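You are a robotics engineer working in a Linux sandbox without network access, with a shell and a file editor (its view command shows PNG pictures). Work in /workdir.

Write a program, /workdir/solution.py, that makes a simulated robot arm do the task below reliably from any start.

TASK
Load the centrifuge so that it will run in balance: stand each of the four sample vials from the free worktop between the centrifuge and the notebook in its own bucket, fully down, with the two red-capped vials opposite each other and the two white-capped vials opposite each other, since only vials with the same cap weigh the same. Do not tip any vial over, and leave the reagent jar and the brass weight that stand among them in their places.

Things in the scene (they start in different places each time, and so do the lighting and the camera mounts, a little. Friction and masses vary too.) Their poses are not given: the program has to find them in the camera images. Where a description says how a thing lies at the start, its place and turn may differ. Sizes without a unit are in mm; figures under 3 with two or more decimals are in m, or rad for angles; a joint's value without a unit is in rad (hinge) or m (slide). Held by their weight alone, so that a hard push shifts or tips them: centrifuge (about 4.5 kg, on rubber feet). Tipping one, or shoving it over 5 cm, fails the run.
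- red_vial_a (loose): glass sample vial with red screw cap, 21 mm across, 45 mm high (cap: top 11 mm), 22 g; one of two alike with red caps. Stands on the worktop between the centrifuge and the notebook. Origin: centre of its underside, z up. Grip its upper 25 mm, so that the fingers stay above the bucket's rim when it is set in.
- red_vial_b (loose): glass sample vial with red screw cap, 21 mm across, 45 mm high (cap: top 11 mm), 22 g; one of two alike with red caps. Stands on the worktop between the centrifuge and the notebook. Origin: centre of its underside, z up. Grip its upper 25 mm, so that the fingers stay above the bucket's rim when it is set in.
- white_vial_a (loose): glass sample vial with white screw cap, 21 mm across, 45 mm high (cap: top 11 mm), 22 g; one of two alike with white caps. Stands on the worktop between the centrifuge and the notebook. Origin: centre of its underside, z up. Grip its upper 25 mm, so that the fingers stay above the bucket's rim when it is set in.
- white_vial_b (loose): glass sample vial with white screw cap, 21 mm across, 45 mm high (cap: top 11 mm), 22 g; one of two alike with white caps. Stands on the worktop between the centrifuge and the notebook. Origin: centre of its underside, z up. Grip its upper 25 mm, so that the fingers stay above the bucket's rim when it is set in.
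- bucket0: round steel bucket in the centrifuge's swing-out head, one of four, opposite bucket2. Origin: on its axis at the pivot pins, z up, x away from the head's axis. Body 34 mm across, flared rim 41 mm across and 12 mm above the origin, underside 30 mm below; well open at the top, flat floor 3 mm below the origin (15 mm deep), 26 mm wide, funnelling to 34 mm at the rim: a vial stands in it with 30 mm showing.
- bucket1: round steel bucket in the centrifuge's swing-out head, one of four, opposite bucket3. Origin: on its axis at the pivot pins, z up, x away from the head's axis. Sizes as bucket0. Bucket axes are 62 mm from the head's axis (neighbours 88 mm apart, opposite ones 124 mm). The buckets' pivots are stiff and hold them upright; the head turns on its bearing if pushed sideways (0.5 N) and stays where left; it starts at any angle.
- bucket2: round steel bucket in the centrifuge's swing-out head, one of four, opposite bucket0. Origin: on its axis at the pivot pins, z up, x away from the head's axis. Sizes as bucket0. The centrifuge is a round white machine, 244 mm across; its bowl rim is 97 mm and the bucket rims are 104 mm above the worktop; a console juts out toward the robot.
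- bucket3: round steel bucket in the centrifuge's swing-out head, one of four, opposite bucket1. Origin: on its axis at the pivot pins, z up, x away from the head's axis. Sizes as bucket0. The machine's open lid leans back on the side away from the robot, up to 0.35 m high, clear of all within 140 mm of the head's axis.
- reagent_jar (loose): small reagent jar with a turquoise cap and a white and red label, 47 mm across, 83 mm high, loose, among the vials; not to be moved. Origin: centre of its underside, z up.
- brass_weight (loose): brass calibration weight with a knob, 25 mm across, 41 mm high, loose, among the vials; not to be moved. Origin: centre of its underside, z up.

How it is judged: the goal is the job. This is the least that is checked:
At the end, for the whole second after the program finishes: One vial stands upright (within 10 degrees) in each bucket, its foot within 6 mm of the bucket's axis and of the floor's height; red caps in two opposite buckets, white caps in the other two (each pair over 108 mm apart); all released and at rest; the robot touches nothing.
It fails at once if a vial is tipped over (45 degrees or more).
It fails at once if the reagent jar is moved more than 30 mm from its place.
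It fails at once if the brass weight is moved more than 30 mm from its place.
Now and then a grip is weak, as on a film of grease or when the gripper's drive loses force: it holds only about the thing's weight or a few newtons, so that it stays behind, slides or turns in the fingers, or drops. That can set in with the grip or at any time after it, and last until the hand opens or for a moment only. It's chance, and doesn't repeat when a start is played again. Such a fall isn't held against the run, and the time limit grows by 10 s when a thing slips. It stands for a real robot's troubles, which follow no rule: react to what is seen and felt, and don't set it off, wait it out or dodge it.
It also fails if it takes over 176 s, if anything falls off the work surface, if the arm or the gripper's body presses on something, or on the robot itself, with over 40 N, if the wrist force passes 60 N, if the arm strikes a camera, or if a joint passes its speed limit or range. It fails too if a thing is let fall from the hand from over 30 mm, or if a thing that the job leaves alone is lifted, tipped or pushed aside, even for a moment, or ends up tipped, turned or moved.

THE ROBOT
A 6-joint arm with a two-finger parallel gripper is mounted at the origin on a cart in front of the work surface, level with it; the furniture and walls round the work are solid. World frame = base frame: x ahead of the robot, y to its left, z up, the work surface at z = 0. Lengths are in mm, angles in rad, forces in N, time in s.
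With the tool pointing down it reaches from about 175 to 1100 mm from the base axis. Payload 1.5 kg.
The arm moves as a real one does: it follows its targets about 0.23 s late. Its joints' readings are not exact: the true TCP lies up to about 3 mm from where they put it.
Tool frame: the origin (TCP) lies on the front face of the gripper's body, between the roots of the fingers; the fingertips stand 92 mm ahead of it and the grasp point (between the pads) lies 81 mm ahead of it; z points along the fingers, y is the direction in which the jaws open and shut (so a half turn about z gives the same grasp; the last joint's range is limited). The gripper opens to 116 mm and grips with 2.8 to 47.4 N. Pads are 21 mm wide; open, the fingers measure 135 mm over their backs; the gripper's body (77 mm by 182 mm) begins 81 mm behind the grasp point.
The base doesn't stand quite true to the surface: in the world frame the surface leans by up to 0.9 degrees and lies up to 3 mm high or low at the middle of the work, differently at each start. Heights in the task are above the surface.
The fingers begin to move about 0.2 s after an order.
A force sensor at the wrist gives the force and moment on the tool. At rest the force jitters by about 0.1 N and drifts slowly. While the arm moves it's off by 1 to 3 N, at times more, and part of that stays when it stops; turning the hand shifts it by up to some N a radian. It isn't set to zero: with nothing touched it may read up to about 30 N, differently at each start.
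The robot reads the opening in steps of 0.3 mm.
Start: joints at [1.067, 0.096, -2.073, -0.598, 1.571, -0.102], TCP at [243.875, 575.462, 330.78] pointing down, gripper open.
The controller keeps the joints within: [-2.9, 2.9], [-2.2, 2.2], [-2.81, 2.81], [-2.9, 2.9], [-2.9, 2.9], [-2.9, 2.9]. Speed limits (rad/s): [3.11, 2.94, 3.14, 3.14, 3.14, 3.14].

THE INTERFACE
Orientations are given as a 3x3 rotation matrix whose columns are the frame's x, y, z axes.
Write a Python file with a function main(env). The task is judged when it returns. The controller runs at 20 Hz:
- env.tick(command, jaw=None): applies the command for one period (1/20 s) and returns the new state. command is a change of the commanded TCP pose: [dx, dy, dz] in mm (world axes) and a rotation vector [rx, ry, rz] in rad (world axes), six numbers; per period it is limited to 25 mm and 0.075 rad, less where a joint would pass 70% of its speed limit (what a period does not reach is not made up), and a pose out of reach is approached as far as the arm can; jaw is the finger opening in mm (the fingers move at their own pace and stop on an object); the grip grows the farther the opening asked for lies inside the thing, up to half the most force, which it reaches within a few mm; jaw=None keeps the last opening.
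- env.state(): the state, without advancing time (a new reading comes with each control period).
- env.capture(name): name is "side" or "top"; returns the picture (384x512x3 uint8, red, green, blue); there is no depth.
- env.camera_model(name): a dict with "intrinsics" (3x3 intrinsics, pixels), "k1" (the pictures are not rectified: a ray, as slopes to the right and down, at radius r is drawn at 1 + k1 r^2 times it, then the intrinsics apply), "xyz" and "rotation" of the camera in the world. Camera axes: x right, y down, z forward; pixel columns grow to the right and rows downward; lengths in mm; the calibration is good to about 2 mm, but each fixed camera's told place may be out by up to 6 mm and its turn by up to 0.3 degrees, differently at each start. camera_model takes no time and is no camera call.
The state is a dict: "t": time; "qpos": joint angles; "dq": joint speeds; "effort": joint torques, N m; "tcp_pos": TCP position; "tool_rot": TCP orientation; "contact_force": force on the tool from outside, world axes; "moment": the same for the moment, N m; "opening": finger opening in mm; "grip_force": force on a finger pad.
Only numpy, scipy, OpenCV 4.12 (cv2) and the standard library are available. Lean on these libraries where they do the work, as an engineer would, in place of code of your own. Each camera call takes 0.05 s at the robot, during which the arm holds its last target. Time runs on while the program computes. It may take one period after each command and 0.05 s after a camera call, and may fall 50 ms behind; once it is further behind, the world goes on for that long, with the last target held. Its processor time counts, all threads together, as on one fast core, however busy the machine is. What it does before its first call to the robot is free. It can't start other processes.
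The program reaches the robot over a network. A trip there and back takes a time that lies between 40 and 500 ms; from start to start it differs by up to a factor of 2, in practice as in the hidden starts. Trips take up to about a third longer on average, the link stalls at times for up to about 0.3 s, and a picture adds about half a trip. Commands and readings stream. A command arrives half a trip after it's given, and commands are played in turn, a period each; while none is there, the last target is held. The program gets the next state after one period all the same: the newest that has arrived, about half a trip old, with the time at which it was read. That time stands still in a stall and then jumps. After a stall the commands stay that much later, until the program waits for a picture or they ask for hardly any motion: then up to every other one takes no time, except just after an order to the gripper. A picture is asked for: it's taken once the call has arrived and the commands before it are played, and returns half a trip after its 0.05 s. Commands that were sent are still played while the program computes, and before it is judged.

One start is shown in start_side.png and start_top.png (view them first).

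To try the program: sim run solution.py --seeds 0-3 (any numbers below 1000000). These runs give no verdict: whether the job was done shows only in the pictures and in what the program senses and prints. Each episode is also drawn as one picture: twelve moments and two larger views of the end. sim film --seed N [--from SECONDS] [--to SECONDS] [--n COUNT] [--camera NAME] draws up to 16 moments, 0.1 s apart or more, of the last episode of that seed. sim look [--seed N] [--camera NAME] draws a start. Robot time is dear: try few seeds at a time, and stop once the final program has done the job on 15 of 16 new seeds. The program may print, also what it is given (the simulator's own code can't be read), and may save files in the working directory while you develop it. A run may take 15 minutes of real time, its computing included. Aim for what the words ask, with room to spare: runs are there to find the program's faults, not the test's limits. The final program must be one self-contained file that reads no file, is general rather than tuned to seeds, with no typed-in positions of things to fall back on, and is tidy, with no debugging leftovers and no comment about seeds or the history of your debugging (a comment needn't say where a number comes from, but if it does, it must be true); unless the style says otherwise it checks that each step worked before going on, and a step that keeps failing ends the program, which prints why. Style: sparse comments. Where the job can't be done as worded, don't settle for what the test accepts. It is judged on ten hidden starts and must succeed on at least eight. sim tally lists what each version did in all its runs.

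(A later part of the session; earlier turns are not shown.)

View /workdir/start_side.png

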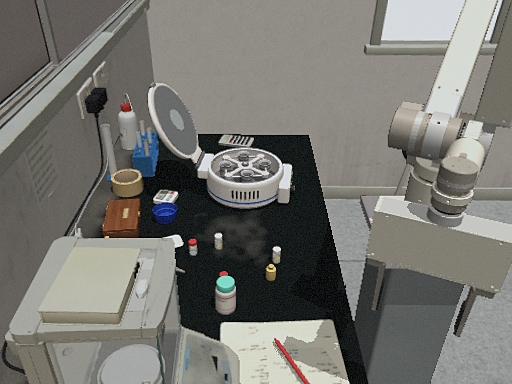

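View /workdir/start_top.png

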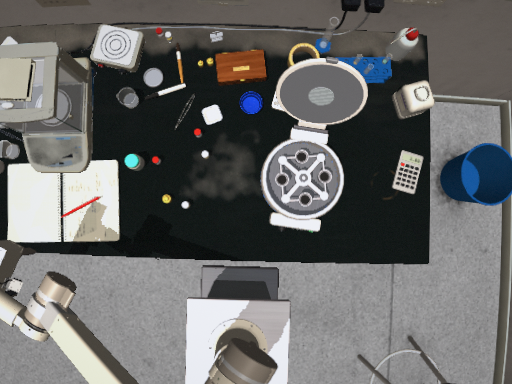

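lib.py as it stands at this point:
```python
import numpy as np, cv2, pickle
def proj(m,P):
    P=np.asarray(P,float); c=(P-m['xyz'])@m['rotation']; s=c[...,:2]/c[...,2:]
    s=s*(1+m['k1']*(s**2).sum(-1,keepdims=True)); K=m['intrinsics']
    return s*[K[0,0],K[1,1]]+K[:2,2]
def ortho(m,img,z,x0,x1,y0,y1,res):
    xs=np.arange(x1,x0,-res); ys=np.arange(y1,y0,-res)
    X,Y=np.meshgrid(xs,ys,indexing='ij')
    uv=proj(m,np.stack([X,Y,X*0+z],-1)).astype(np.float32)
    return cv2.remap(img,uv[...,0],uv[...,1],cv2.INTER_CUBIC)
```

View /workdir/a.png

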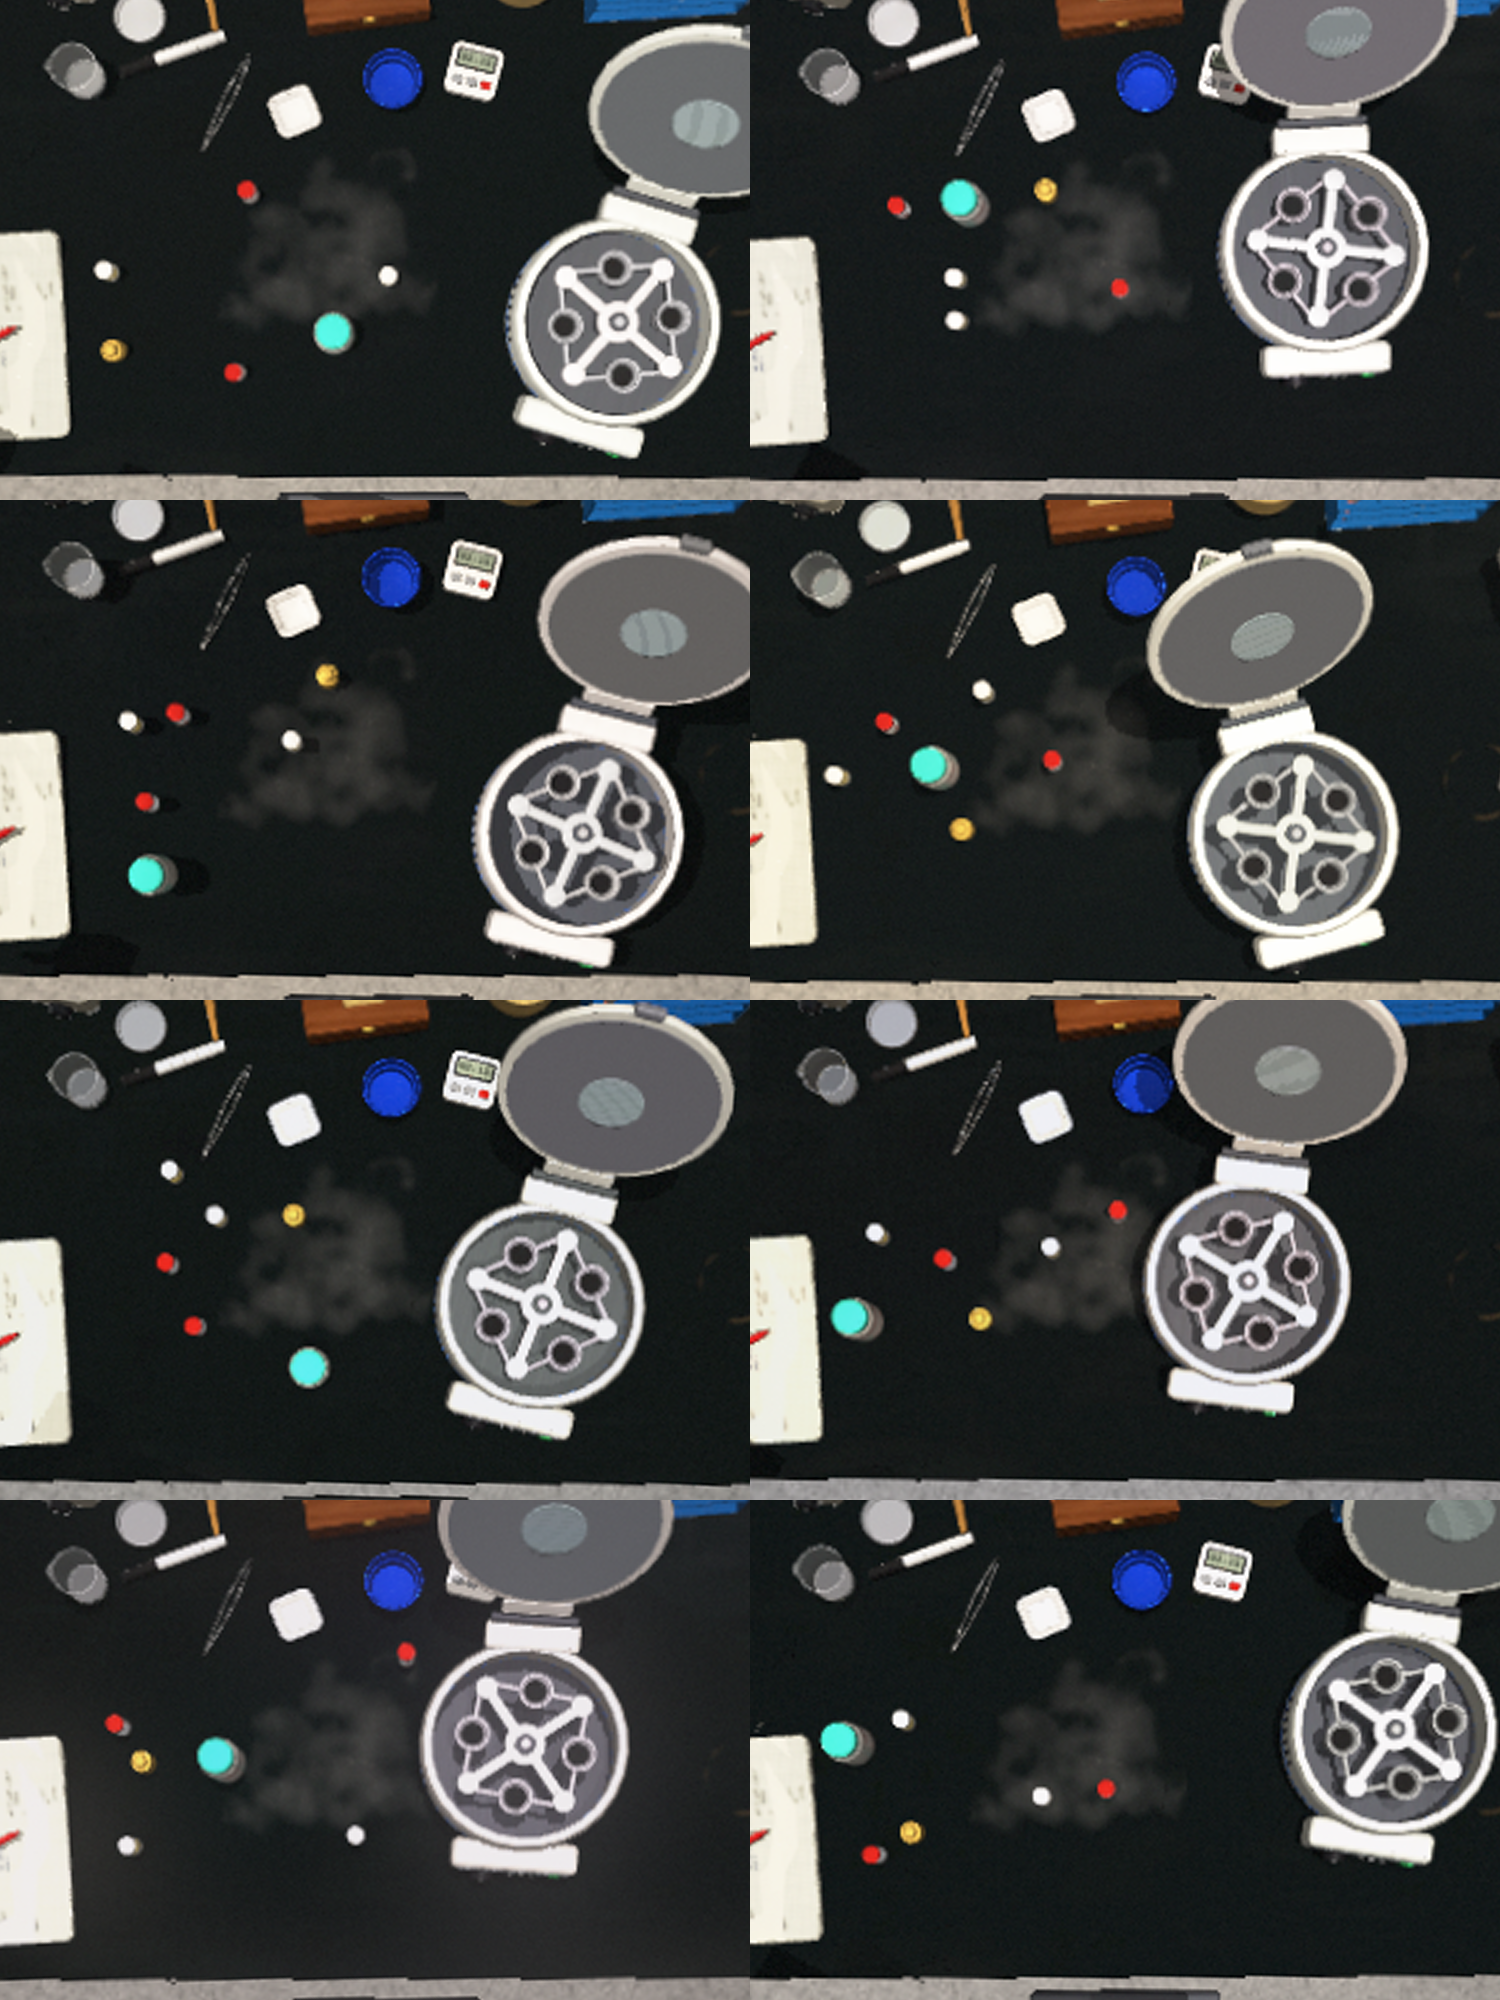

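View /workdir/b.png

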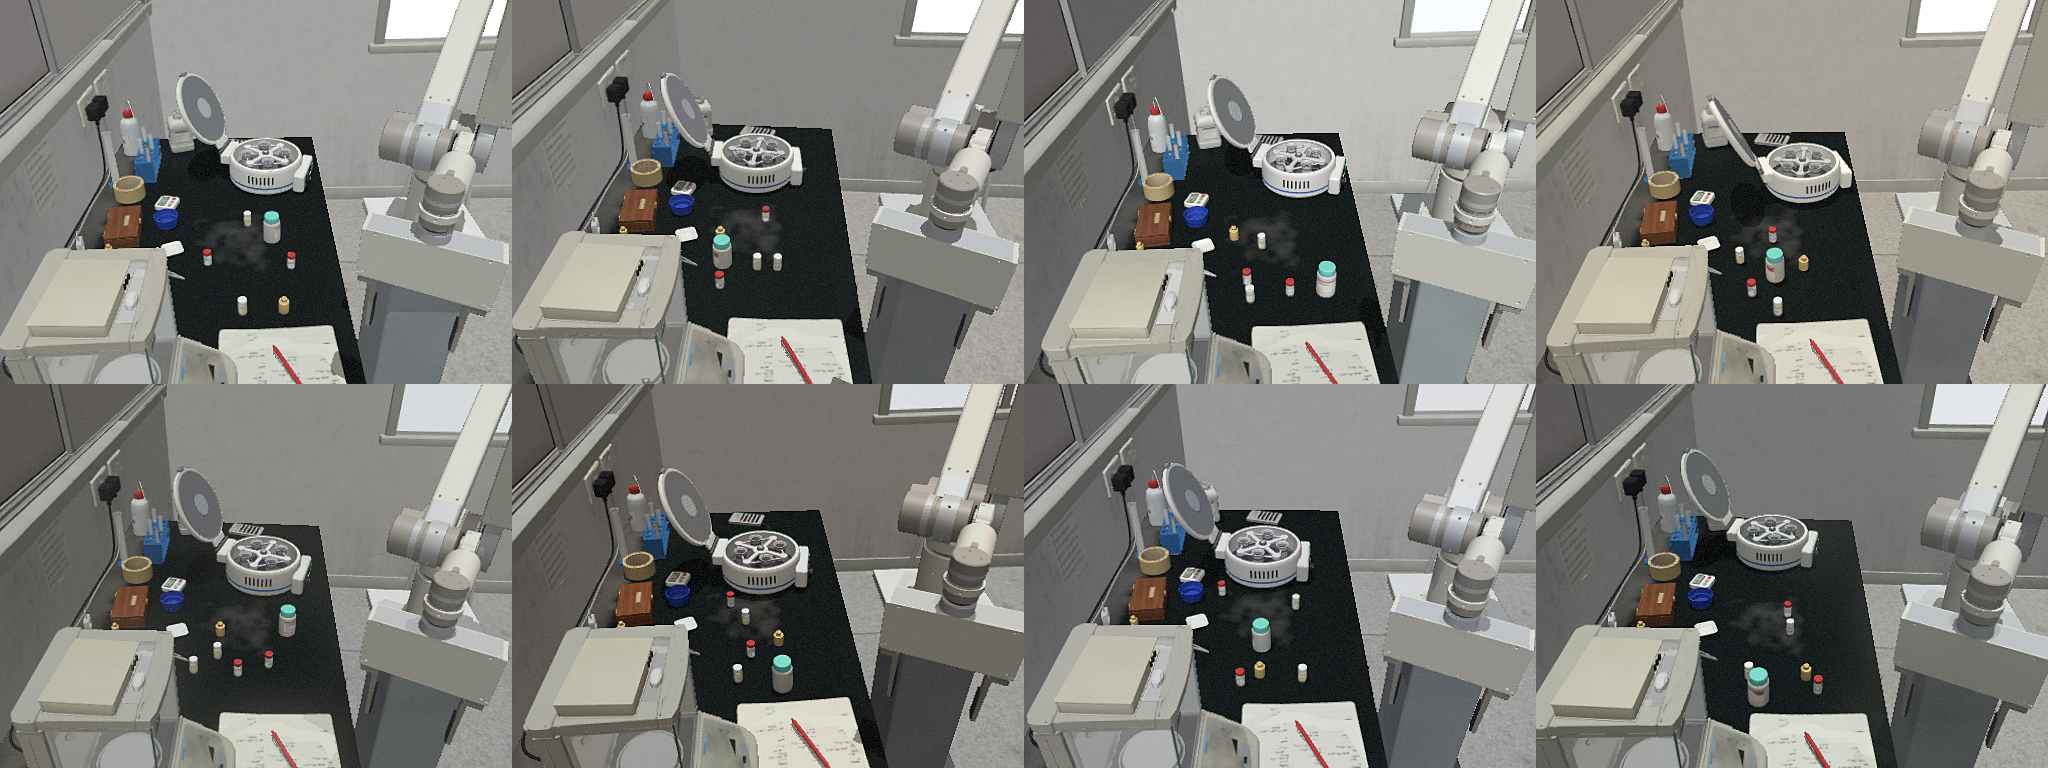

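```bash
cd /workdir; cat > probe2.py <<'E'
import numpy as np, cv2, pickle, time, os
from scipy.spatial.transform import Rotation as Ro
def down(yaw,tilt=0):
    c,s=np.cos(yaw),np.sin(yaw)
    return np.array([[c,s,0],[s,-c,0],[0,0,-1.]])@Ro.from_rotvec([0,tilt,0]).as_matrix()
def main(env):
    s=env.state(); cur=[s['tcp_pos'].copy(),s['tool_rot'].copy()]
    L=[];log=[]
    def move(g,R,jaw):
        p=np.array(g,float)-81*R[:,2]
        d=p-cur[0]; r=Ro.from_matrix(R@cur[1].T).as_rotvec()
        n=int(max(np.linalg.norm(d)/10,np.linalg.norm(r)/.04,8))
        u=np.diff((1-np.cos(np.linspace(0,np.pi,n+1)))/2)
        for k in u: log.append(env.tick(np.r_[d*k,r*k],jaw))
        for k in range(16): s=env.tick(np.zeros(6),jaw); log.append(s)
        cur[:]=p,R
        print(round(s['t'],2),(s['tcp_pos']-p).round(2),Ro.from_matrix(R@s['tool_rot'].T).as_rotvec().round(4),s['qpos'].round(2),s['opening'],s['contact_force'].round(1))
        L.append(dict(s=s,top=env.capture('top'),side=env.capture('side')))
    L.append(dict(s=s,top=env.capture('top'),side=env.capture('side')))
    h=np.pi/2
    move([350,350,250],down(h),116)
    move([480,200,130],down(h),60)
    move([480,200,130],down(h),0)
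    move([480,200,130],down(0),60)
    move([520,200,150],down(0,.8),60)
    move([520,200,150],down(0,.8),0)
    move([480,0,170],down(h),60)
    move([480,-200,190],down(h),60)
    move([480,-200,190],down(0),60)
    move([300,-300,250],down(0),60)
    pickle.dump(dict(L=L,log=log,top=env.camera_model('top'),side=env.camera_model('side')),open('data/explore.pkl','wb'))
E
sim run probe2.py --seeds 0
python3 -c "
from lib import *
d=pickle.load(open('data/explore.pkl','rb'))
for n in ('top','side'):
    T=[l[n] for l in d['L'][2:]]
    cv2.imwrite(n+'.png',np.vstack([np.hstack(T[i:i+3]) for i in range(0,9,3)])[...,::-1])
"
```

View /workdir/top.png

View /workdir/side.png

```text
seed 0: ran (26.84 s)
  peaks (forces smoothed over 0.04 s; joint_speed as a share of its limit): {'wrist_N': 0.97, 'joint_speed': 0.65}
  printed:
    2.4 [-0.03  0.83  0.88] [-0.0017  0.0007 -0.0006] [ 0.66 -0.19 -2.34 -0.58  1.57 -0.91] 115.93800000000002 [ 2.   5.3 -8.8]
    4.83 [-0.31  0.68  0.99] [-0.0017  0.0003 -0.0008] [ 0.27  0.11 -2.39 -0.93  1.57 -1.3 ] 59.85 [ 2.   5.  -8.4]
    6.51 [0.1  0.27 0.72] [-0.0015  0.0001  0.    ] [ 0.27  0.11 -2.39 -0.93  1.57 -1.3 ] 0.342 [ 1.9  5.  -8.3]
    9.76 [0.38 0.06 0.96] [-0.0001  0.0018  0.0003] [ 0.27  0.11 -2.39 -0.93  1.57  0.27] 59.85 [ 3.5  4.  -8.3]
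    11.97 [0.42 0.03 1.19] [-0.0004 -0.005   0.001 ] [ 0.35  0.56 -2.52 -2.27  1.32  0.25] 59.85 [ 3.6  4.  -7.7]
    13.64 [0.64 0.45 0.94] [-0.0002 -0.0044  0.    ] [ 0.36  0.56 -2.52 -2.27  1.32  0.25] 0.342 [ 3.4  4.1 -7.7]
    17.08 [0.28 0.48 0.59] [ 0.0048  0.0003 -0.0001] [-0.13 -0.07 -2.45 -0.81  1.57 -1.7 ] 59.85 [ 2.3  4.9 -8. ]
    19.38 [0.39 0.91 0.82] [ 0.0058 -0.     -0.001 ] [-0.51 -0.02 -2.35 -0.76  1.57 -2.09] 59.85 [ 2.1  5.2 -8.5]
    22.66 [0.25 0.1  0.63] [ 0.0001 -0.0053  0.0001] [-0.52 -0.02 -2.35 -0.75  1.57 -0.52] 59.85 [ 3.6  4.4 -8.3]
    25.01 [0.99 0.62 0.5 ] [-0.0003 -0.0051 -0.0004] [-0.93 -0.38 -2.47 -0.51  1.57 -0.93] 59.85 [ 3.3  4.1 -8.3]
seed 0 drawn, picture: /workdir/pics/film_9_0.png
1 run
```

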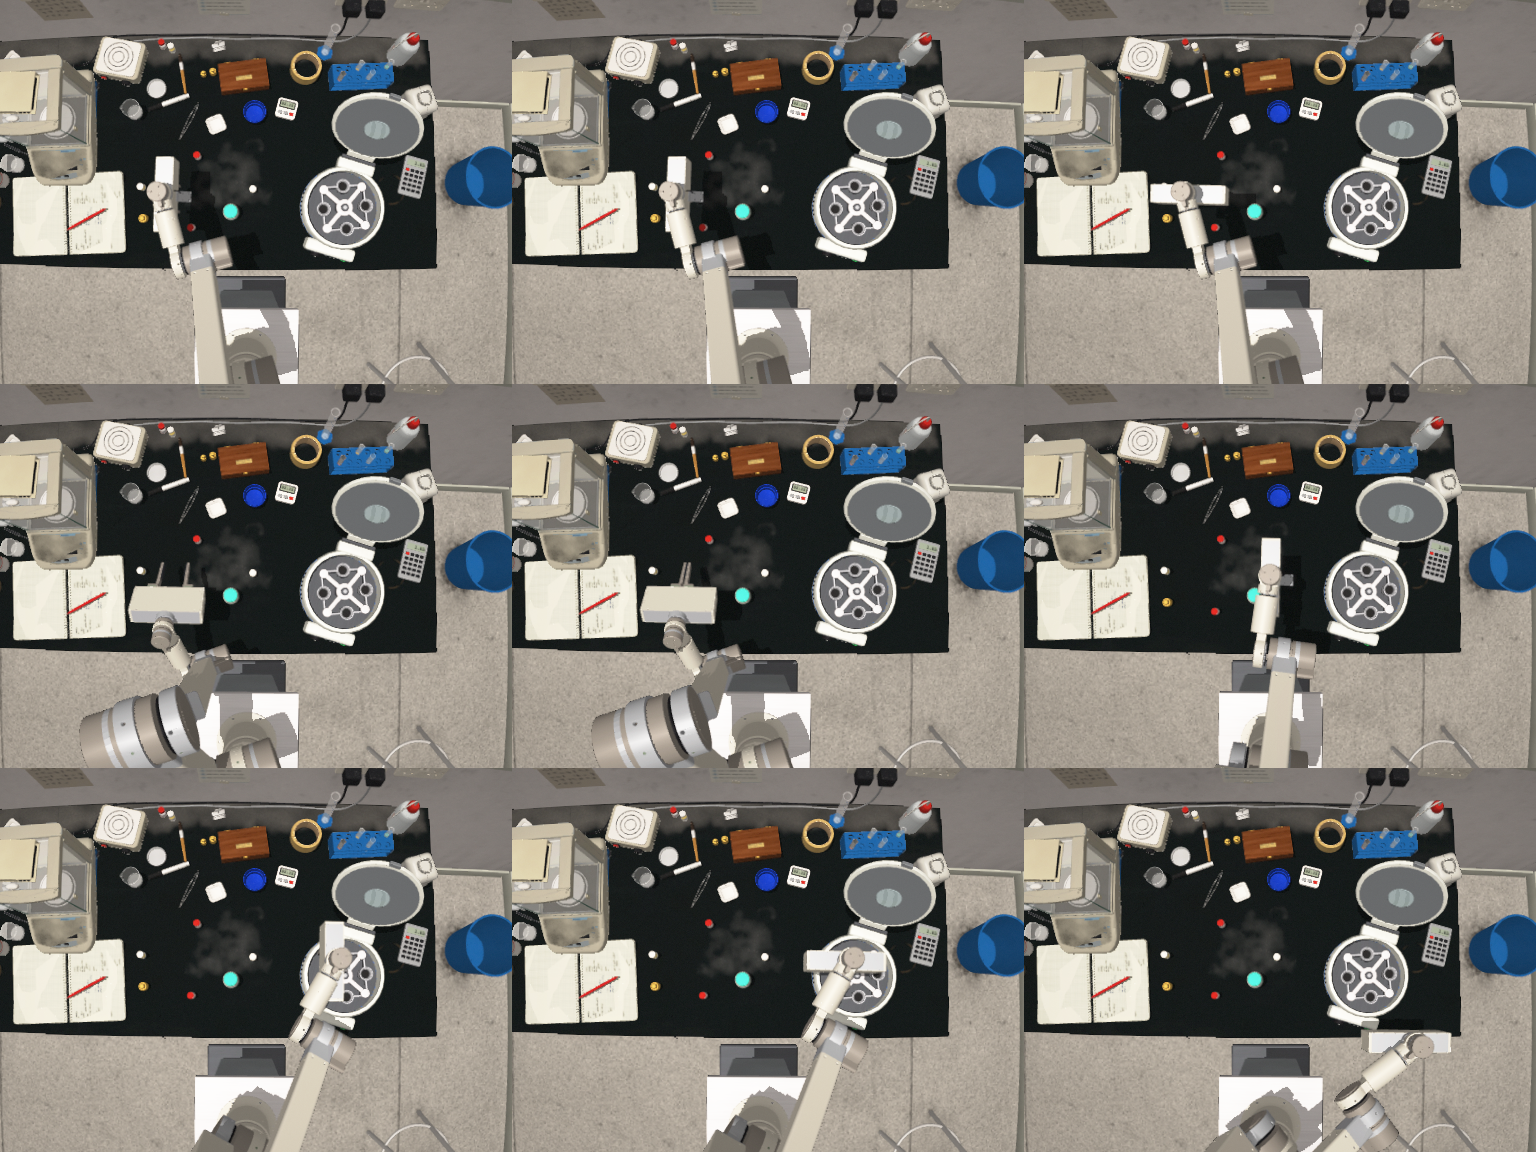

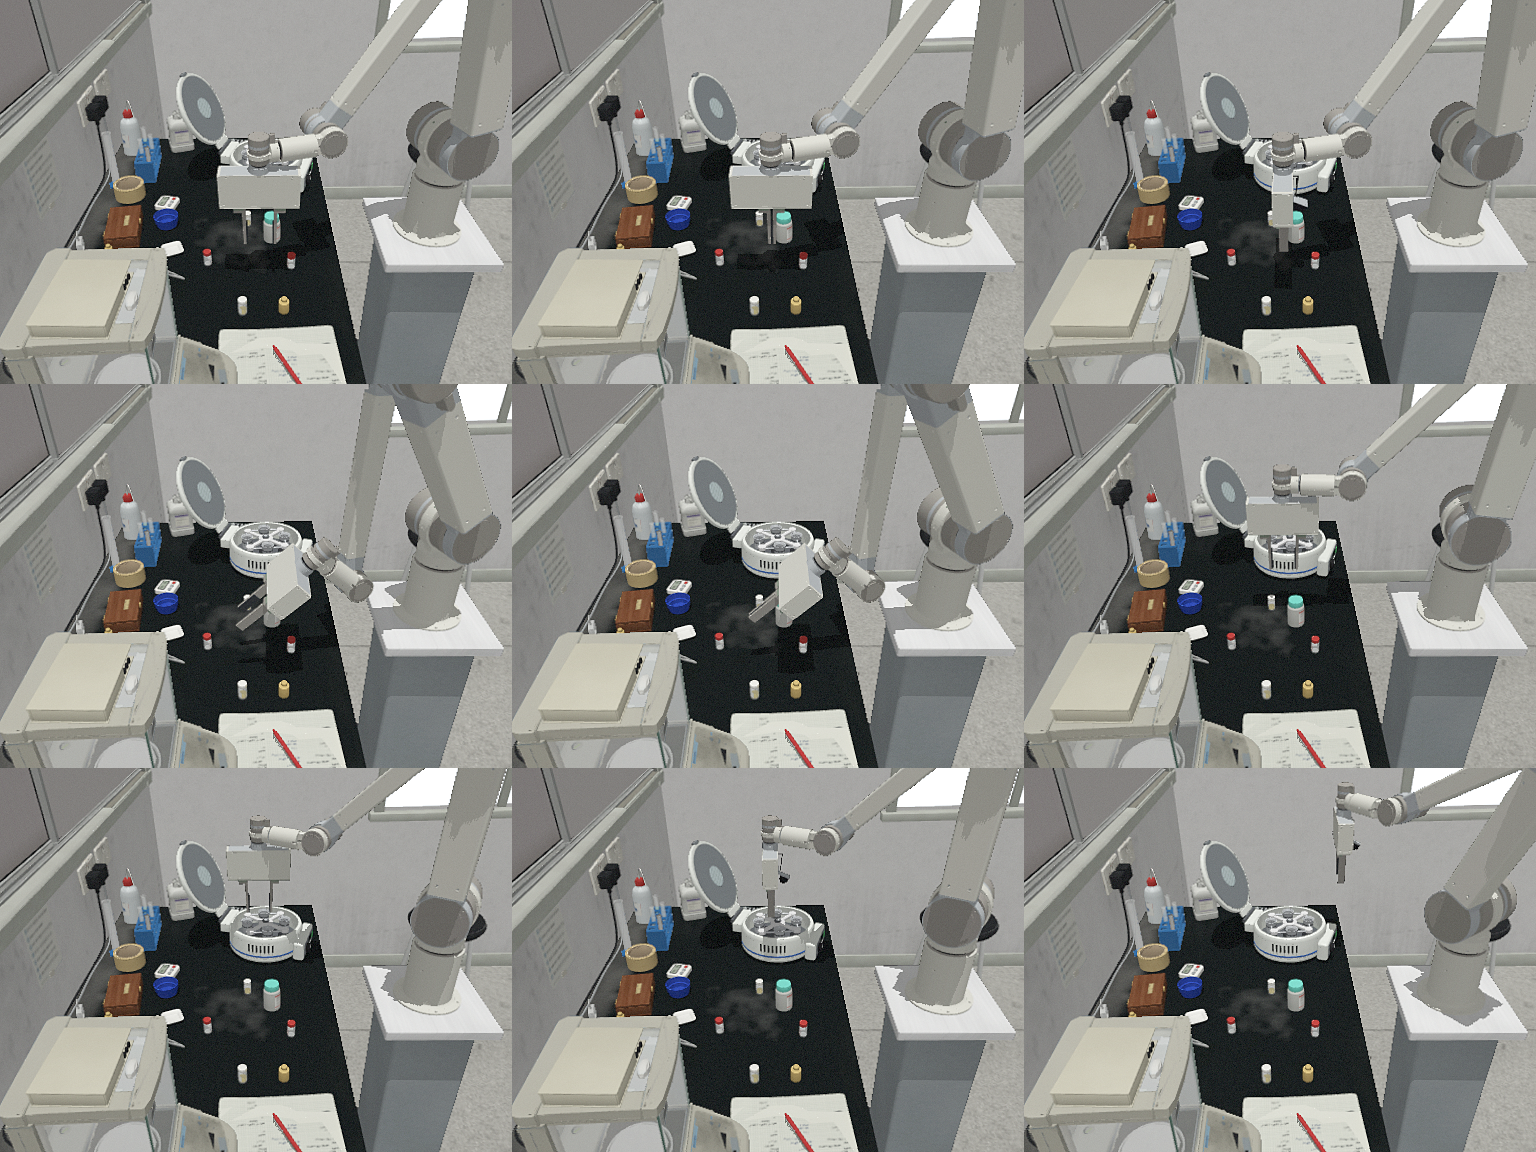

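```bash
cd /workdir; cat > v.py <<'E'
from lib import *
import itertools
d=pickle.load(open('data/explore.pkl','rb'))
def crop(n,i,Z=6,h=55):
    l=d['L'][i]; s=l['s']; m=d[n]
    c=proj(m,s['tcp_pos']).astype(int); x0,y0=c-h
    im=cv2.resize(cv2.copyMakeBorder(l[n],100,100,100,100,0)[y0+100:y0+100+2*h,x0+100:x0+100+2*h],None,fx=Z//1,fy=Z//1,interpolation=cv2.INTER_NEAREST).copy()
    for p in list(itertools.product([-22,22],[-91,91],[0,-80]))+[(0,0,92),(0,0,0)]:
        u=(proj(m,s['tcp_pos']+s['tool_rot']@np.array(p))-[x0,y0]+.5)*Z
        cv2.circle(im,tuple(u.astype(int)),2,(255,0,0),-1)
    return im
cv2.imwrite('a.png',np.vstack([np.hstack([crop(n,i) for i in I]) for n,I in (('top',(2,4,5)),('side',(2,4,5)),('side',(0,1,9)))])[...,::-1])
E
python3 v.py
```

View /workdir/a.png

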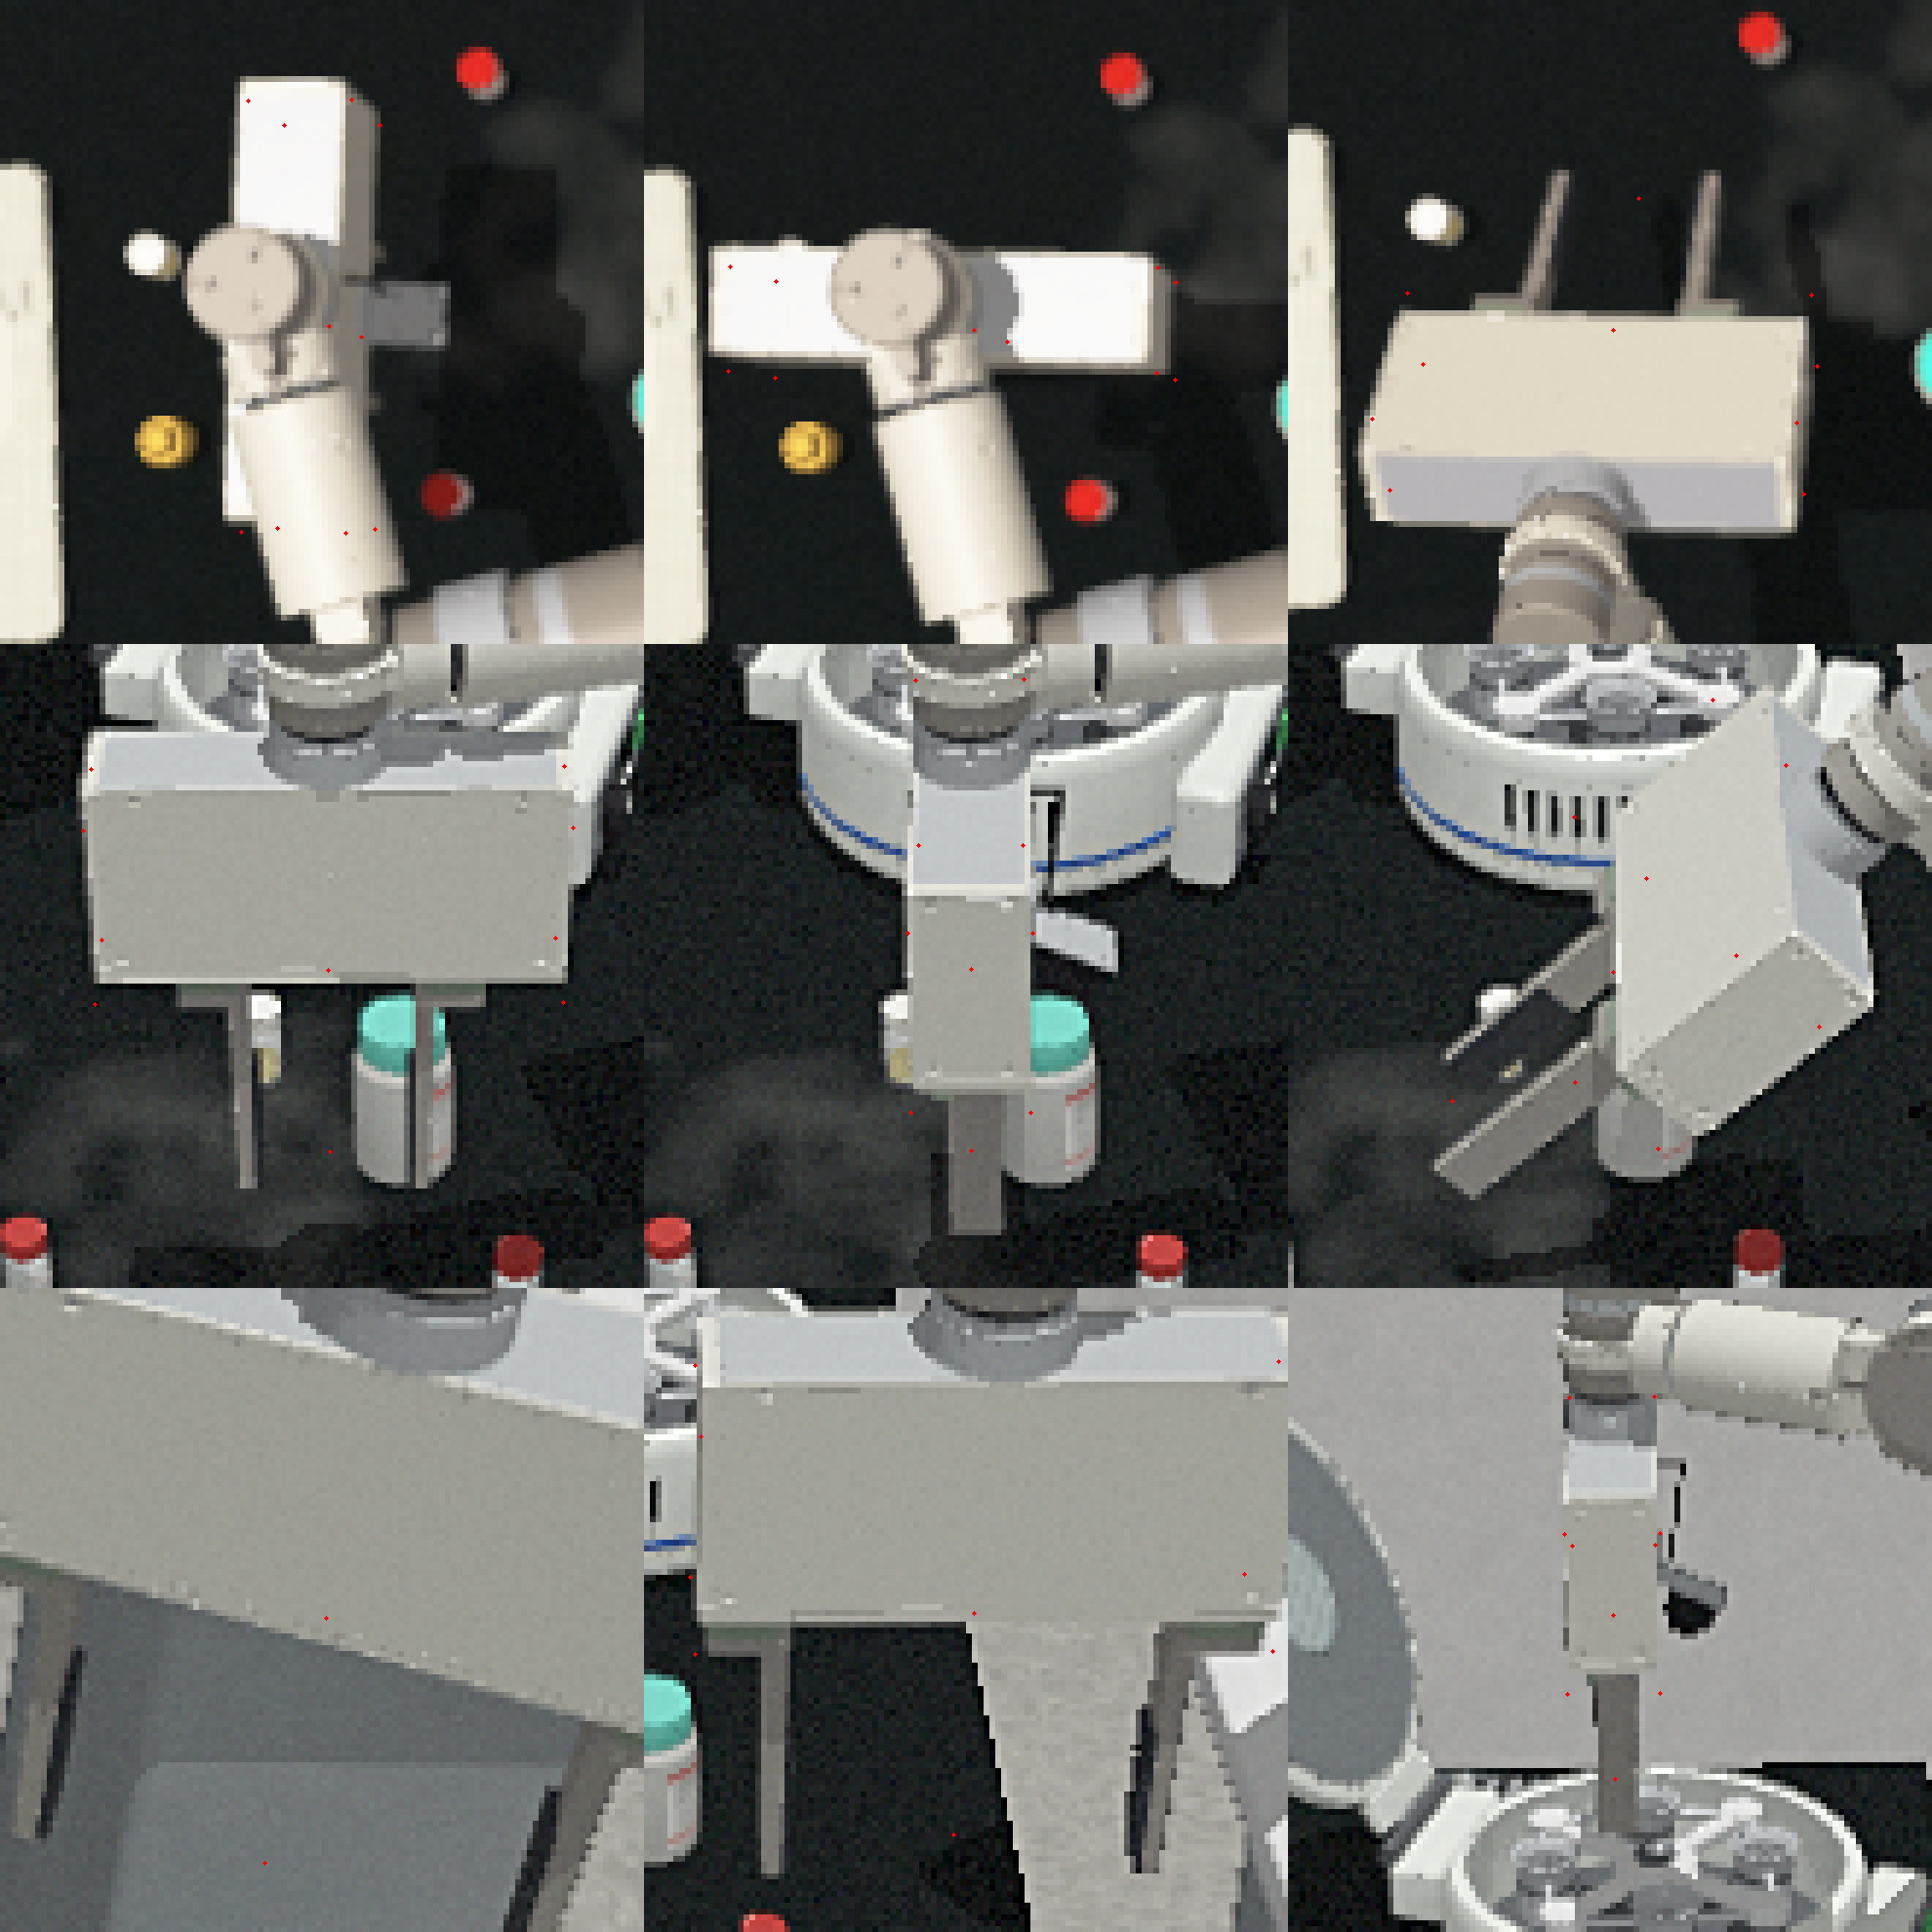

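```bash
cd /workdir; python3 -c "
from lib import *
d=pickle.load(open('data/explore.pkl','rb'))
for s in d['log'][50:115]: print(round(s['t'],3),s['tcp_pos'].round(2),np.abs(s['dq']).max().round(3),s['contact_force'].round(2),round(s['opening'],1),round(s['grip_force'],1))
"
cat > probe3.py <<'E'
import numpy as np, cv2, pickle, time, os
from scipy.spatial.transform import Rotation as Ro
def down(yaw,tilt=0):
    c,s=np.cos(yaw),np.sin(yaw)
    return np.array([[c,s,0],[s,-c,0],[0,0,-1.]])@Ro.from_rotvec([0,tilt,0]).as_matrix()
def main(env):
    s=env.state(); cur=[s['tcp_pos'].copy(),s['tool_rot'].copy()]
    L=[];log=[]
    def move(g,R,jaw=40):
        p=np.array(g,float)-81*R[:,2]
        d=p-cur[0]; r=Ro.from_matrix(R@cur[1].T).as_rotvec()
        n=int(max(np.linalg.norm(d)/10,np.linalg.norm(r)/.04,8))
        u=np.diff((1-np.cos(np.linspace(0,np.pi,n+1)))/2)
        for k in u: log.append(env.tick(np.r_[d*k,r*k],jaw))
        for k in range(14): s=env.tick(np.zeros(6),jaw); log.append(s)
        cur[:]=p,R
        L.append(dict(s=s,top=env.capture('top'),side=env.capture('side')))
    L.append(dict(s=s,top=env.capture('top'),side=env.capture('side')))
    h=np.pi/2
    move([400,300,170],down(h))
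    move([500,300,130],down(h))
    move([500,270,130],down(0))
    move([620,180,130],down(0))
    move([520,200,160],down(0,.8))
    move([420,100,130],down(0))
    move([600,20,170],down(0))
    move([400,-30,170],down(0))
    move([400,-200,170],down(0))
    move([400,-450,170],down(0))
    move([480,-480,170],down(-.5))
    pickle.dump(dict(L=L,log=log,top=env.camera_model('top'),side=env.camera_model('side')),open('data/cal_%d.pkl'%len([f for f in os.listdir('data') if 'cal' in f]),'wb'))
E
sim run probe3.py --seeds 4-5
```

```text
3.442 [362.39 336.   322.97] 0.292 [ 1.47  5.4  -6.89] 92.3 0.0
3.483 [366.77 331.2  318.68] 0.337 [ 1.89  6.83 -8.58] 86.9 0.0
3.525 [371.62 325.71 313.8 ] 0.377 [ 2.71  5.46 -9.18] 81.4 0.0
3.575 [378.11 318.33 307.45] 0.417 [ 2.4   4.56 -8.41] 74.9 0.0
3.617 [384.05 311.61 301.9 ] 0.446 [ 1.21  4.92 -9.95] 69.4 0.0
3.692 [395.64 298.51 291.25] 0.485 [ 1.71  4.12 -7.74] 62.2 0.0
3.733 [402.46 290.78 285.03] 0.497 [ 1.79  4.93 -7.86] 60.9 0.0
3.792 [412.19 279.6  275.98] 0.498 [ 2.2   3.89 -7.89] 60.2 0.0
3.842 [420.34 270.05 268.2 ] 0.485 [ 3.47  5.59 -7.65] 60.2 0.0
3.883 [427.03 262.23 261.95] 0.472 [ 3.32  4.9  -8.75] 60.2 0.0
3.942 [436.11 251.54 253.34] 0.451 [  1.54   5.99 -10.05] 59.9 0.0
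3.992 [443.6  242.72 246.31] 0.425 [ 2.02  6.34 -7.38] 59.9 0.0
4.042 [450.32 234.29 239.36] 0.395 [ 2.28  4.65 -7.24] 59.9 0.0
4.083 [455.23 227.71 233.75] 0.372 [ 3.02  3.27 -8.12] 59.9 0.0
4.133 [460.25 220.48 227.46] 0.333 [ 2.53  1.8  -9.06] 59.9 0.0
4.192 [464.92 213.26 220.99] 0.275 [ 3.45  3.32 -8.45] 59.9 0.0
4.233 [467.51 209.14 217.19] 0.227 [ 2.47  3.58 -8.13] 59.9 0.0
4.275 [469.53 205.96 214.19] 0.178 [ 2.56  4.27 -8.24] 59.9 0.0
4.317 [471.32 203.78 212.22] 0.129 [ 2.23  4.75 -9.04] 59.9 0.0
4.383 [474.04 201.94 211.13] 0.075 [ 1.07  5.43 -8.93] 59.9 0.0
4.433 [475.87 201.41 211.34] 0.052 [ 1.73  5.11 -8.62] 59.9 0.0
4.483 [477.26 201.24 211.79] 0.033 [ 2.23  5.35 -8.67] 59.9 0.0
4.533 [478.25 201.15 212.19] 0.021 [ 2.45  5.44 -8.46] 59.9 0.0
4.592 [478.88 201.14 212.38] 0.013 [ 2.37  5.06 -8.54] 59.9 0.0
4.642 [479.23 201.05 212.4 ] 0.011 [ 2.27  5.08 -8.31] 59.9 0.0
4.675 [479.33 201.03 212.35] 0.009 [ 1.98  4.88 -8.44] 59.9 0.0
4.733 [479.5  200.89 212.19] 0.008 [ 2.14  4.96 -8.17] 59.9 0.0
4.783 [479.59 200.79 212.07] 0.007 [ 1.92  4.96 -8.46] 59.9 0.0
4.833 [479.69 200.68 211.99] 0.006 [ 1.99  5.03 -8.44] 59.9 0.0
5.375 [480.12 200.3  211.76] 0.001 [ 1.95  5.12 -8.35] 59.9 0.0
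5.425 [480.1  200.3  211.74] 0.001 [ 1.94  5.04 -8.37] 59.9 0.0
5.475 [480.13 200.29 211.77] 0.0 [ 1.92  5.04 -8.35] 59.9 0.0
5.533 [480.14 200.3  211.77] 0.001 [ 1.97  5.02 -8.42] 59.9 0.0
5.583 [480.15 200.27 211.77] 0.001 [ 1.99  5.05 -8.36] 59.9 0.0
5.617 [480.12 200.29 211.75] 0.001 [ 1.94  5.09 -8.26] 59.9 0.0
5.683 [480.15 200.29 211.78] 0.001 [ 2.03  5.06 -8.28] 58.5 0.0
5.733 [480.13 200.31 211.78] 0.001 [ 2.02  5.04 -8.21] 53.7 0.0
5.775 [480.13 200.27 211.75] 0.0 [ 1.99  5.06 -8.24] 48.9 0.0
5.808 [480.13 200.31 211.78] 0.001 [ 2.02  5.19 -8.39] 44.8 0.0
5.875 [480.15 200.3  211.78] 0.001 [ 1.95  5.   -8.3 ] 36.3 0.0
5.933 [480.15 200.3  211.79] 0.002 [ 2.    5.16 -8.39] 28.7 0.0
5.958 [480.13 200.27 211.76] 0.001 [ 1.92  5.12 -8.44] 25.3 0.0
6.025 [480.14 200.31 211.76] 0.001 [ 2.01  5.07 -8.31] 16.4 0.0
6.075 [480.13 200.28 211.76] 0.001 [ 1.93  5.03 -8.3 ] 9.9 0.0
6.108 [480.16 200.31 211.79] 0.001 [ 1.95  5.01 -8.28] 5.8 0.0
6.175 [480.12 200.29 211.75] 0.003 [ 1.94  5.05 -8.34] 1.4 0.0
6.225 [480.12 200.31 211.76] 0.002 [ 1.92  5.03 -8.42] 0.3 0.0
6.275 [480.13 200.32 211.76] 0.001 [ 1.94  5.06 -8.29] 0.3 0.0
6.308 [480.13 200.31 211.75] 0.001 [ 1.89  5.05 -8.4 ] 0.3 0.0
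6.383 [480.17 200.28 211.79] 0.001 [ 1.94  5.08 -8.38] 0.3 0.0
6.433 [480.12 200.3  211.74] 0.001 [ 1.92  5.04 -8.31] 0.3 0.0
6.483 [480.12 200.28 211.75] 0.002 [ 1.93  5.09 -8.33] 0.3 0.0
6.508 [480.1  200.27 211.72] 0.002 [ 1.89  5.02 -8.33] 0.3 0.0
7.058 [480.12 200.31 211.73] 0.002 [ 1.96  5.08 -8.34] 0.3 0.0
7.092 [480.14 200.3  211.77] 0.001 [ 1.87  5.12 -8.37] 0.3 0.0
7.158 [480.11 200.3  211.74] 0.001 [ 1.93  5.11 -8.28] 0.3 0.0
7.208 [480.12 200.33 211.75] 0.003 [ 1.87  5.04 -8.32] 0.3 0.0
7.225 [480.12 200.33 211.76] 0.001 [ 1.94  5.09 -8.31] 0.3 0.0
7.308 [480.14 200.31 211.76] 0.052 [ 2.02  5.12 -8.32] 0.3 0.0
7.35 [480.15 200.3  211.74] 0.118 [ 2.23  5.02 -8.02] 1.4 0.0
7.4 [480.13 200.31 211.77] 0.183 [ 1.89  5.22 -7.82] 5.8 0.0
7.458 [480.13 200.33 211.77] 0.271 [ 2.01  5.52 -8.34] 12.7 0.0
7.5 [480.14 200.3  211.74] 0.332 [ 2.07  5.22 -8.16] 17.8 0.0
7.55 [480.14 200.3  211.76] 0.382 [ 2.76  5.39 -8.46] 24.3 0.0
7.583 [480.14 200.31 211.76] 0.426 [ 2.84  5.24 -8.73] 28.7 0.0
seed 4: ran (26.66 s)
  peaks (forces smoothed over 0.04 s; joint_speed as a share of its limit): {'wrist_N': 1.12, 'joint_speed': 0.66}
seed 5: ran (27.2 s)
  peaks (forces smoothed over 0.04 s; joint_speed as a share of its limit): {'wrist_N': 1.16, 'joint_speed': 0.66}
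seed 4 drawn, picture: /workdir/pics/film_11_4.png
seed 5 drawn, picture: /workdir/pics/film_11_5.png
2 run
```

```bash
cd /workdir; cat > per.py <<'E'
import itertools
import cv2
import numpy as np
from scipy.ndimage import map_coordinates
from scipy.optimize import least_squares
from scipy.spatial.transform import Rotation
class Camera:
    def __init__(self, model):
        self.K = np.asarray(model["intrinsics"], float)
        self.k1 = model["k1"]
        self.told = np.asarray(model["xyz"], float), np.asarray(model["rotation"], float)
        self.adjust(np.zeros(6))

    def adjust(self, d):
        self.xyz = self.told[0] + d[:3]
        self.rot = Rotation.from_rotvec(d[3:]).as_matrix() @ self.told[1]

    def project(self, points):
        c = (np.asarray(points, float) - self.xyz) @ self.rot
        s = c[..., :2] / c[..., 2:]
        s = s * (1 + self.k1 * (s ** 2).sum(-1, keepdims=True))
        return s * np.diag(self.K)[:2] + self.K[:2, 2]

    def on_level(self, pixel, z):
        d = (np.asarray(pixel) - self.K[:2, 2]) / np.diag(self.K)[:2]
        s = d
        for _ in range(10):
            s = d / (1 + self.k1 * s @ s)
        ray = self.rot @ np.r_[s, 1]
        return self.xyz + ray * (z - self.xyz[2]) / ray[2]

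def sample(image, pixels):
    return map_coordinates(image, [pixels[..., 1], pixels[..., 0]], order=1, mode="nearest")

def outline_edges(image, pixels, reach):
    grey = image.max(2).astype(np.float32)
    hull = cv2.convexHull(pixels.astype(np.float32))[:, 0].astype(float)
    sides = np.roll(hull, -1, 0) - hull
    ends = np.cumsum(np.linalg.norm(sides, axis=1))
    at = np.arange(0.3, ends[-1], 0.7)
    k = np.searchsorted(ends, at)
    along = sides[k] / np.linalg.norm(sides[k], axis=1, keepdims=True)
    points = hull[k] + sides[k] - along * (ends[k] - at)[:, None]
    normals = along[:, ::-1] * [1, -1]
    shifts = np.array(list(itertools.product(np.arange(-reach, reach + 0.1), repeat=2)))
    moved = points + shifts[:, None]
    step = np.minimum(sample(grey, moved - normals), 130) - np.minimum(sample(grey, moved + normals), 130)
    shift = shifts[np.maximum(step, 0).sum(1).argmax()]
    t = np.linspace(-2, 2, 17)
    for _ in range(3):
        prof = sample(grey, (points + shift)[:, None] + t[:, None] * normals[:, None])
        lo, hi = prof[:, -2:].mean(1), prof[:, :3].mean(1)
        good = (lo < 85) & (hi > lo + 45)
        if good.sum()<10: return None
        slope = np.maximum(-np.diff(prof[good]), 0) ** 2
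        edge = slope @ (t[1:] + t[:-1]) / 2 / slope.sum(1) + normals[good] @ shift
        n = normals[good]
        w=np.ones(len(n))
        A=np.c_[n,np.ones(len(n))]
        for _ in range(4):
            x=np.linalg.solve((A.T*w)@A+np.diag([1e-3,1e-3,2]),(A.T*w)@edge)
            w=1/(1+((A@x-edge)/.4)**2)
        shift=x[:2]
    return x,(n.T*w)@n,points[good],n,edge
def box(s,b):
    return s['tcp_pos']+np.array(list(itertools.product([-b[0],b[0]],[-b[1],b[1]],b[2:4])))@s['tool_rot'].T
E
cat > fit.py <<'E'
from per import *
import pickle
np.set_printoptions(precision=2,suppress=True,linewidth=150)
D=[pickle.load(open(f'data/{f}.pkl','rb')) for f in ('explore','cal_0','cal_1')]
use=[dict(top=[2,4,5,7],side=[2,5])]+[dict(top=[2,3,4,5,6,7,8,9,10,11],side=[1,2,3,4,5,6])]*2
b=np.array([22.5,91,-7,-90.]); X=np.r_[b,np.zeros(36)]
cams=[{n:Camera(d[n]) for n in ('top','side')} for d in D]
def setc(X):
    for i,c in enumerate(cams):
        c['top'].adjust(X[4+12*i:10+12*i]*S); c['side'].adjust(X[10+12*i:16+12*i]*S)
S=np.array([4,4,4,.003,.003,.003])
for it in range(3):
    setc(X); obs=[]
    for i,d in enumerate(D):
        for n in ('top','side'):
            for j in use[i][n]:
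                l=d['L'][j]; px=cams[i][n].project(box(l['s'],X[:4]))
                r=outline_edges(l[n],px,6 if it==0 else 2)
                if r is None: continue
                x,I,p,nn,e=r
                if it==2: print(i,n,j,l['s']['tcp_pos'].round(),x,np.diag(I).round())
                obs.append((i,n,l['s'],nn,(px@nn.T).max(0)+e))
    def res(X):
        setc(X)
        return np.concatenate([((cams[i][n].project(box(s,X[:4]))@nn.T).max(0)-e) for i,n,s,nn,e in obs]+[np.repeat(X[4:]*.3,10)])
    X=least_squares(res,X,loss='cauchy',f_scale=.4).x
    print(X[:4]); print(X[4:].reshape(-1,6)*[4,4,4,.17,.17,.17])
E
python3 fit.py
```

```text
[  21.75   90.36  -22.57 -109.08]
[[-1.02  2.21 -1.18 -0.14  0.17  0.33]
 [-1.3   4.38  8.45 -0.32 -0.18 -0.06]
 [-0.9   0.09  7.75 -0.03 -0.03  0.15]
 [-2.29 -2.36 -0.73 -0.14 -0.05  0.07]
 [ 2.21 -1.84  7.38 -0.   -0.1   0.28]
 [-2.7   0.27  4.06 -0.14 -0.05 -0.02]]
[  21.95   90.53  -22.28 -109.68]
[[-1.25  0.51  0.18 -0.07  0.15  0.41]
 [-1.25  4.87 11.72 -0.16  0.02  0.06]
 [-2.06 -0.41  7.24  0.01 -0.08  0.12]
 [-1.66 -0.44 -1.02 -0.2  -0.05  0.03]
 [ 2.39 -2.32  7.65  0.02 -0.1   0.3 ]
 [-1.55  1.81  6.5  -0.07 -0.05 -0.11]]
0 top 2 [480. 201. 212.] [0.21 0.34 0.19] [100.  33.]
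0 top 4 [480. 200. 212.] [-0.06  0.13 -0.01] [37. 99.]
0 top 5 [462. 200. 208.] [-0.22 -0.12 -0.06] [ 83. 119.]
0 top 7 [480.   0. 252.] [0.07 0.05 0.07] [94. 31.]
0 side 2 [480. 201. 212.] [0.37 0.03 0.32] [71. 80.]
0 side 5 [462. 200. 208.] [-0.2  -0.37  0.27] [51. 33.]
1 top 2 [498. 300. 212.] [ 0.11 -0.37  0.02] [59. 30.]
1 top 3 [501. 271. 212.] [ 3.16 -0.44 -0.85] [ 8. 70.]
1 top 4 [619. 181. 212.] [ 0.25  0.19 -0.03] [43. 64.]
1 top 5 [466. 199. 218.] [-1.29  0.24 -0.06] [32. 88.]
1 top 6 [421. 102. 210.] [-0.25 -0.37 -0.19] [46. 85.]
1 top 7 [601.  21. 252.] [0.03 0.12 0.13] [56. 73.]
1 top 8 [403. -29. 252.] [0.04 0.08 0.29] [26. 75.]
1 top 9 [ 402. -198.  251.] [-0.13  0.4   0.41] [24. 82.]
1 top 10 [ 403. -448.  252.] [-0.28  0.01 -0.1 ] [22. 81.]
1 top 11 [ 480. -480.  252.] [-1.76 -1.04  0.23] [10. 15.]
1 side 1 [400. 301. 252.] [ 0.33 -0.13 -0.03] [ 7. 82.]
1 side 2 [498. 300. 212.] [-0.21  0.25 -0.12] [115.  94.]
1 side 3 [501. 271. 212.] [ 0.22 -0.23  0.02] [85. 18.]
1 side 4 [619. 181. 212.] [-0.06 -0.19  0.18] [92. 19.]
1 side 5 [466. 199. 218.] [ 0.36  0.14 -0.23] [99. 70.]
1 side 6 [421. 102. 210.] [-0.33 -0.84 -0.56] [70. 10.]
2 top 2 [499. 300. 212.] [0.2  0.02 0.04] [72. 30.]
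2 top 3 [501. 271. 212.] [ 0.32 -0.04 -0.26] [22. 71.]
2 top 4 [619. 181. 212.] [ 0.19  0.11 -0.04] [46. 77.]
2 top 5 [466. 199. 218.] [-0.63  0.08 -0.1 ] [ 51. 108.]
2 top 6 [421. 102. 210.] [-0.03 -0.09  0.12] [47. 90.]
2 top 7 [602.  21. 252.] [-0.    0.22  0.15] [57. 69.]
2 top 8 [403. -29. 252.] [-0.3   0.1   0.22] [14. 79.]
2 top 9 [ 402. -198.  251.] [-0.09  0.3   0.18] [26. 67.]
2 top 10 [ 403. -448.  252.] [-0.17 -0.3  -0.05] [22. 85.]
2 top 11 [ 481. -480.  252.] [-2.78 -1.57  0.12] [14. 30.]
2 side 1 [400. 301. 252.] [-0.04  0.1  -0.25] [21. 60.]
2 side 2 [499. 300. 212.] [-0.04  0.26 -0.1 ] [100.  59.]
2 side 3 [501. 271. 212.] [ 0.04 -0.06 -0.  ] [84. 16.]
2 side 4 [619. 181. 212.] [-0.01  0.13  0.2 ] [95. 15.]
2 side 5 [466. 199. 218.] [ 0.24  0.02 -0.21] [55. 41.]
2 side 6 [421. 102. 210.] [ 0.21 -0.13 -0.47] [40.  3.]
[  22.01   90.54  -22.23 -109.66]
[[-0.98  0.3   0.13 -0.06  0.17  0.41]
 [-0.48  4.51 11.65 -0.16 -0.09 -0.06]
 [-1.44 -0.58  7.01  0.02 -0.06  0.17]
 [-1.58 -0.44 -1.01 -0.2  -0.05  0.03]
 [ 3.09 -1.58  7.89 -0.01 -0.06  0.26]
 [-1.32  1.81  6.45 -0.07 -0.05 -0.12]]
```

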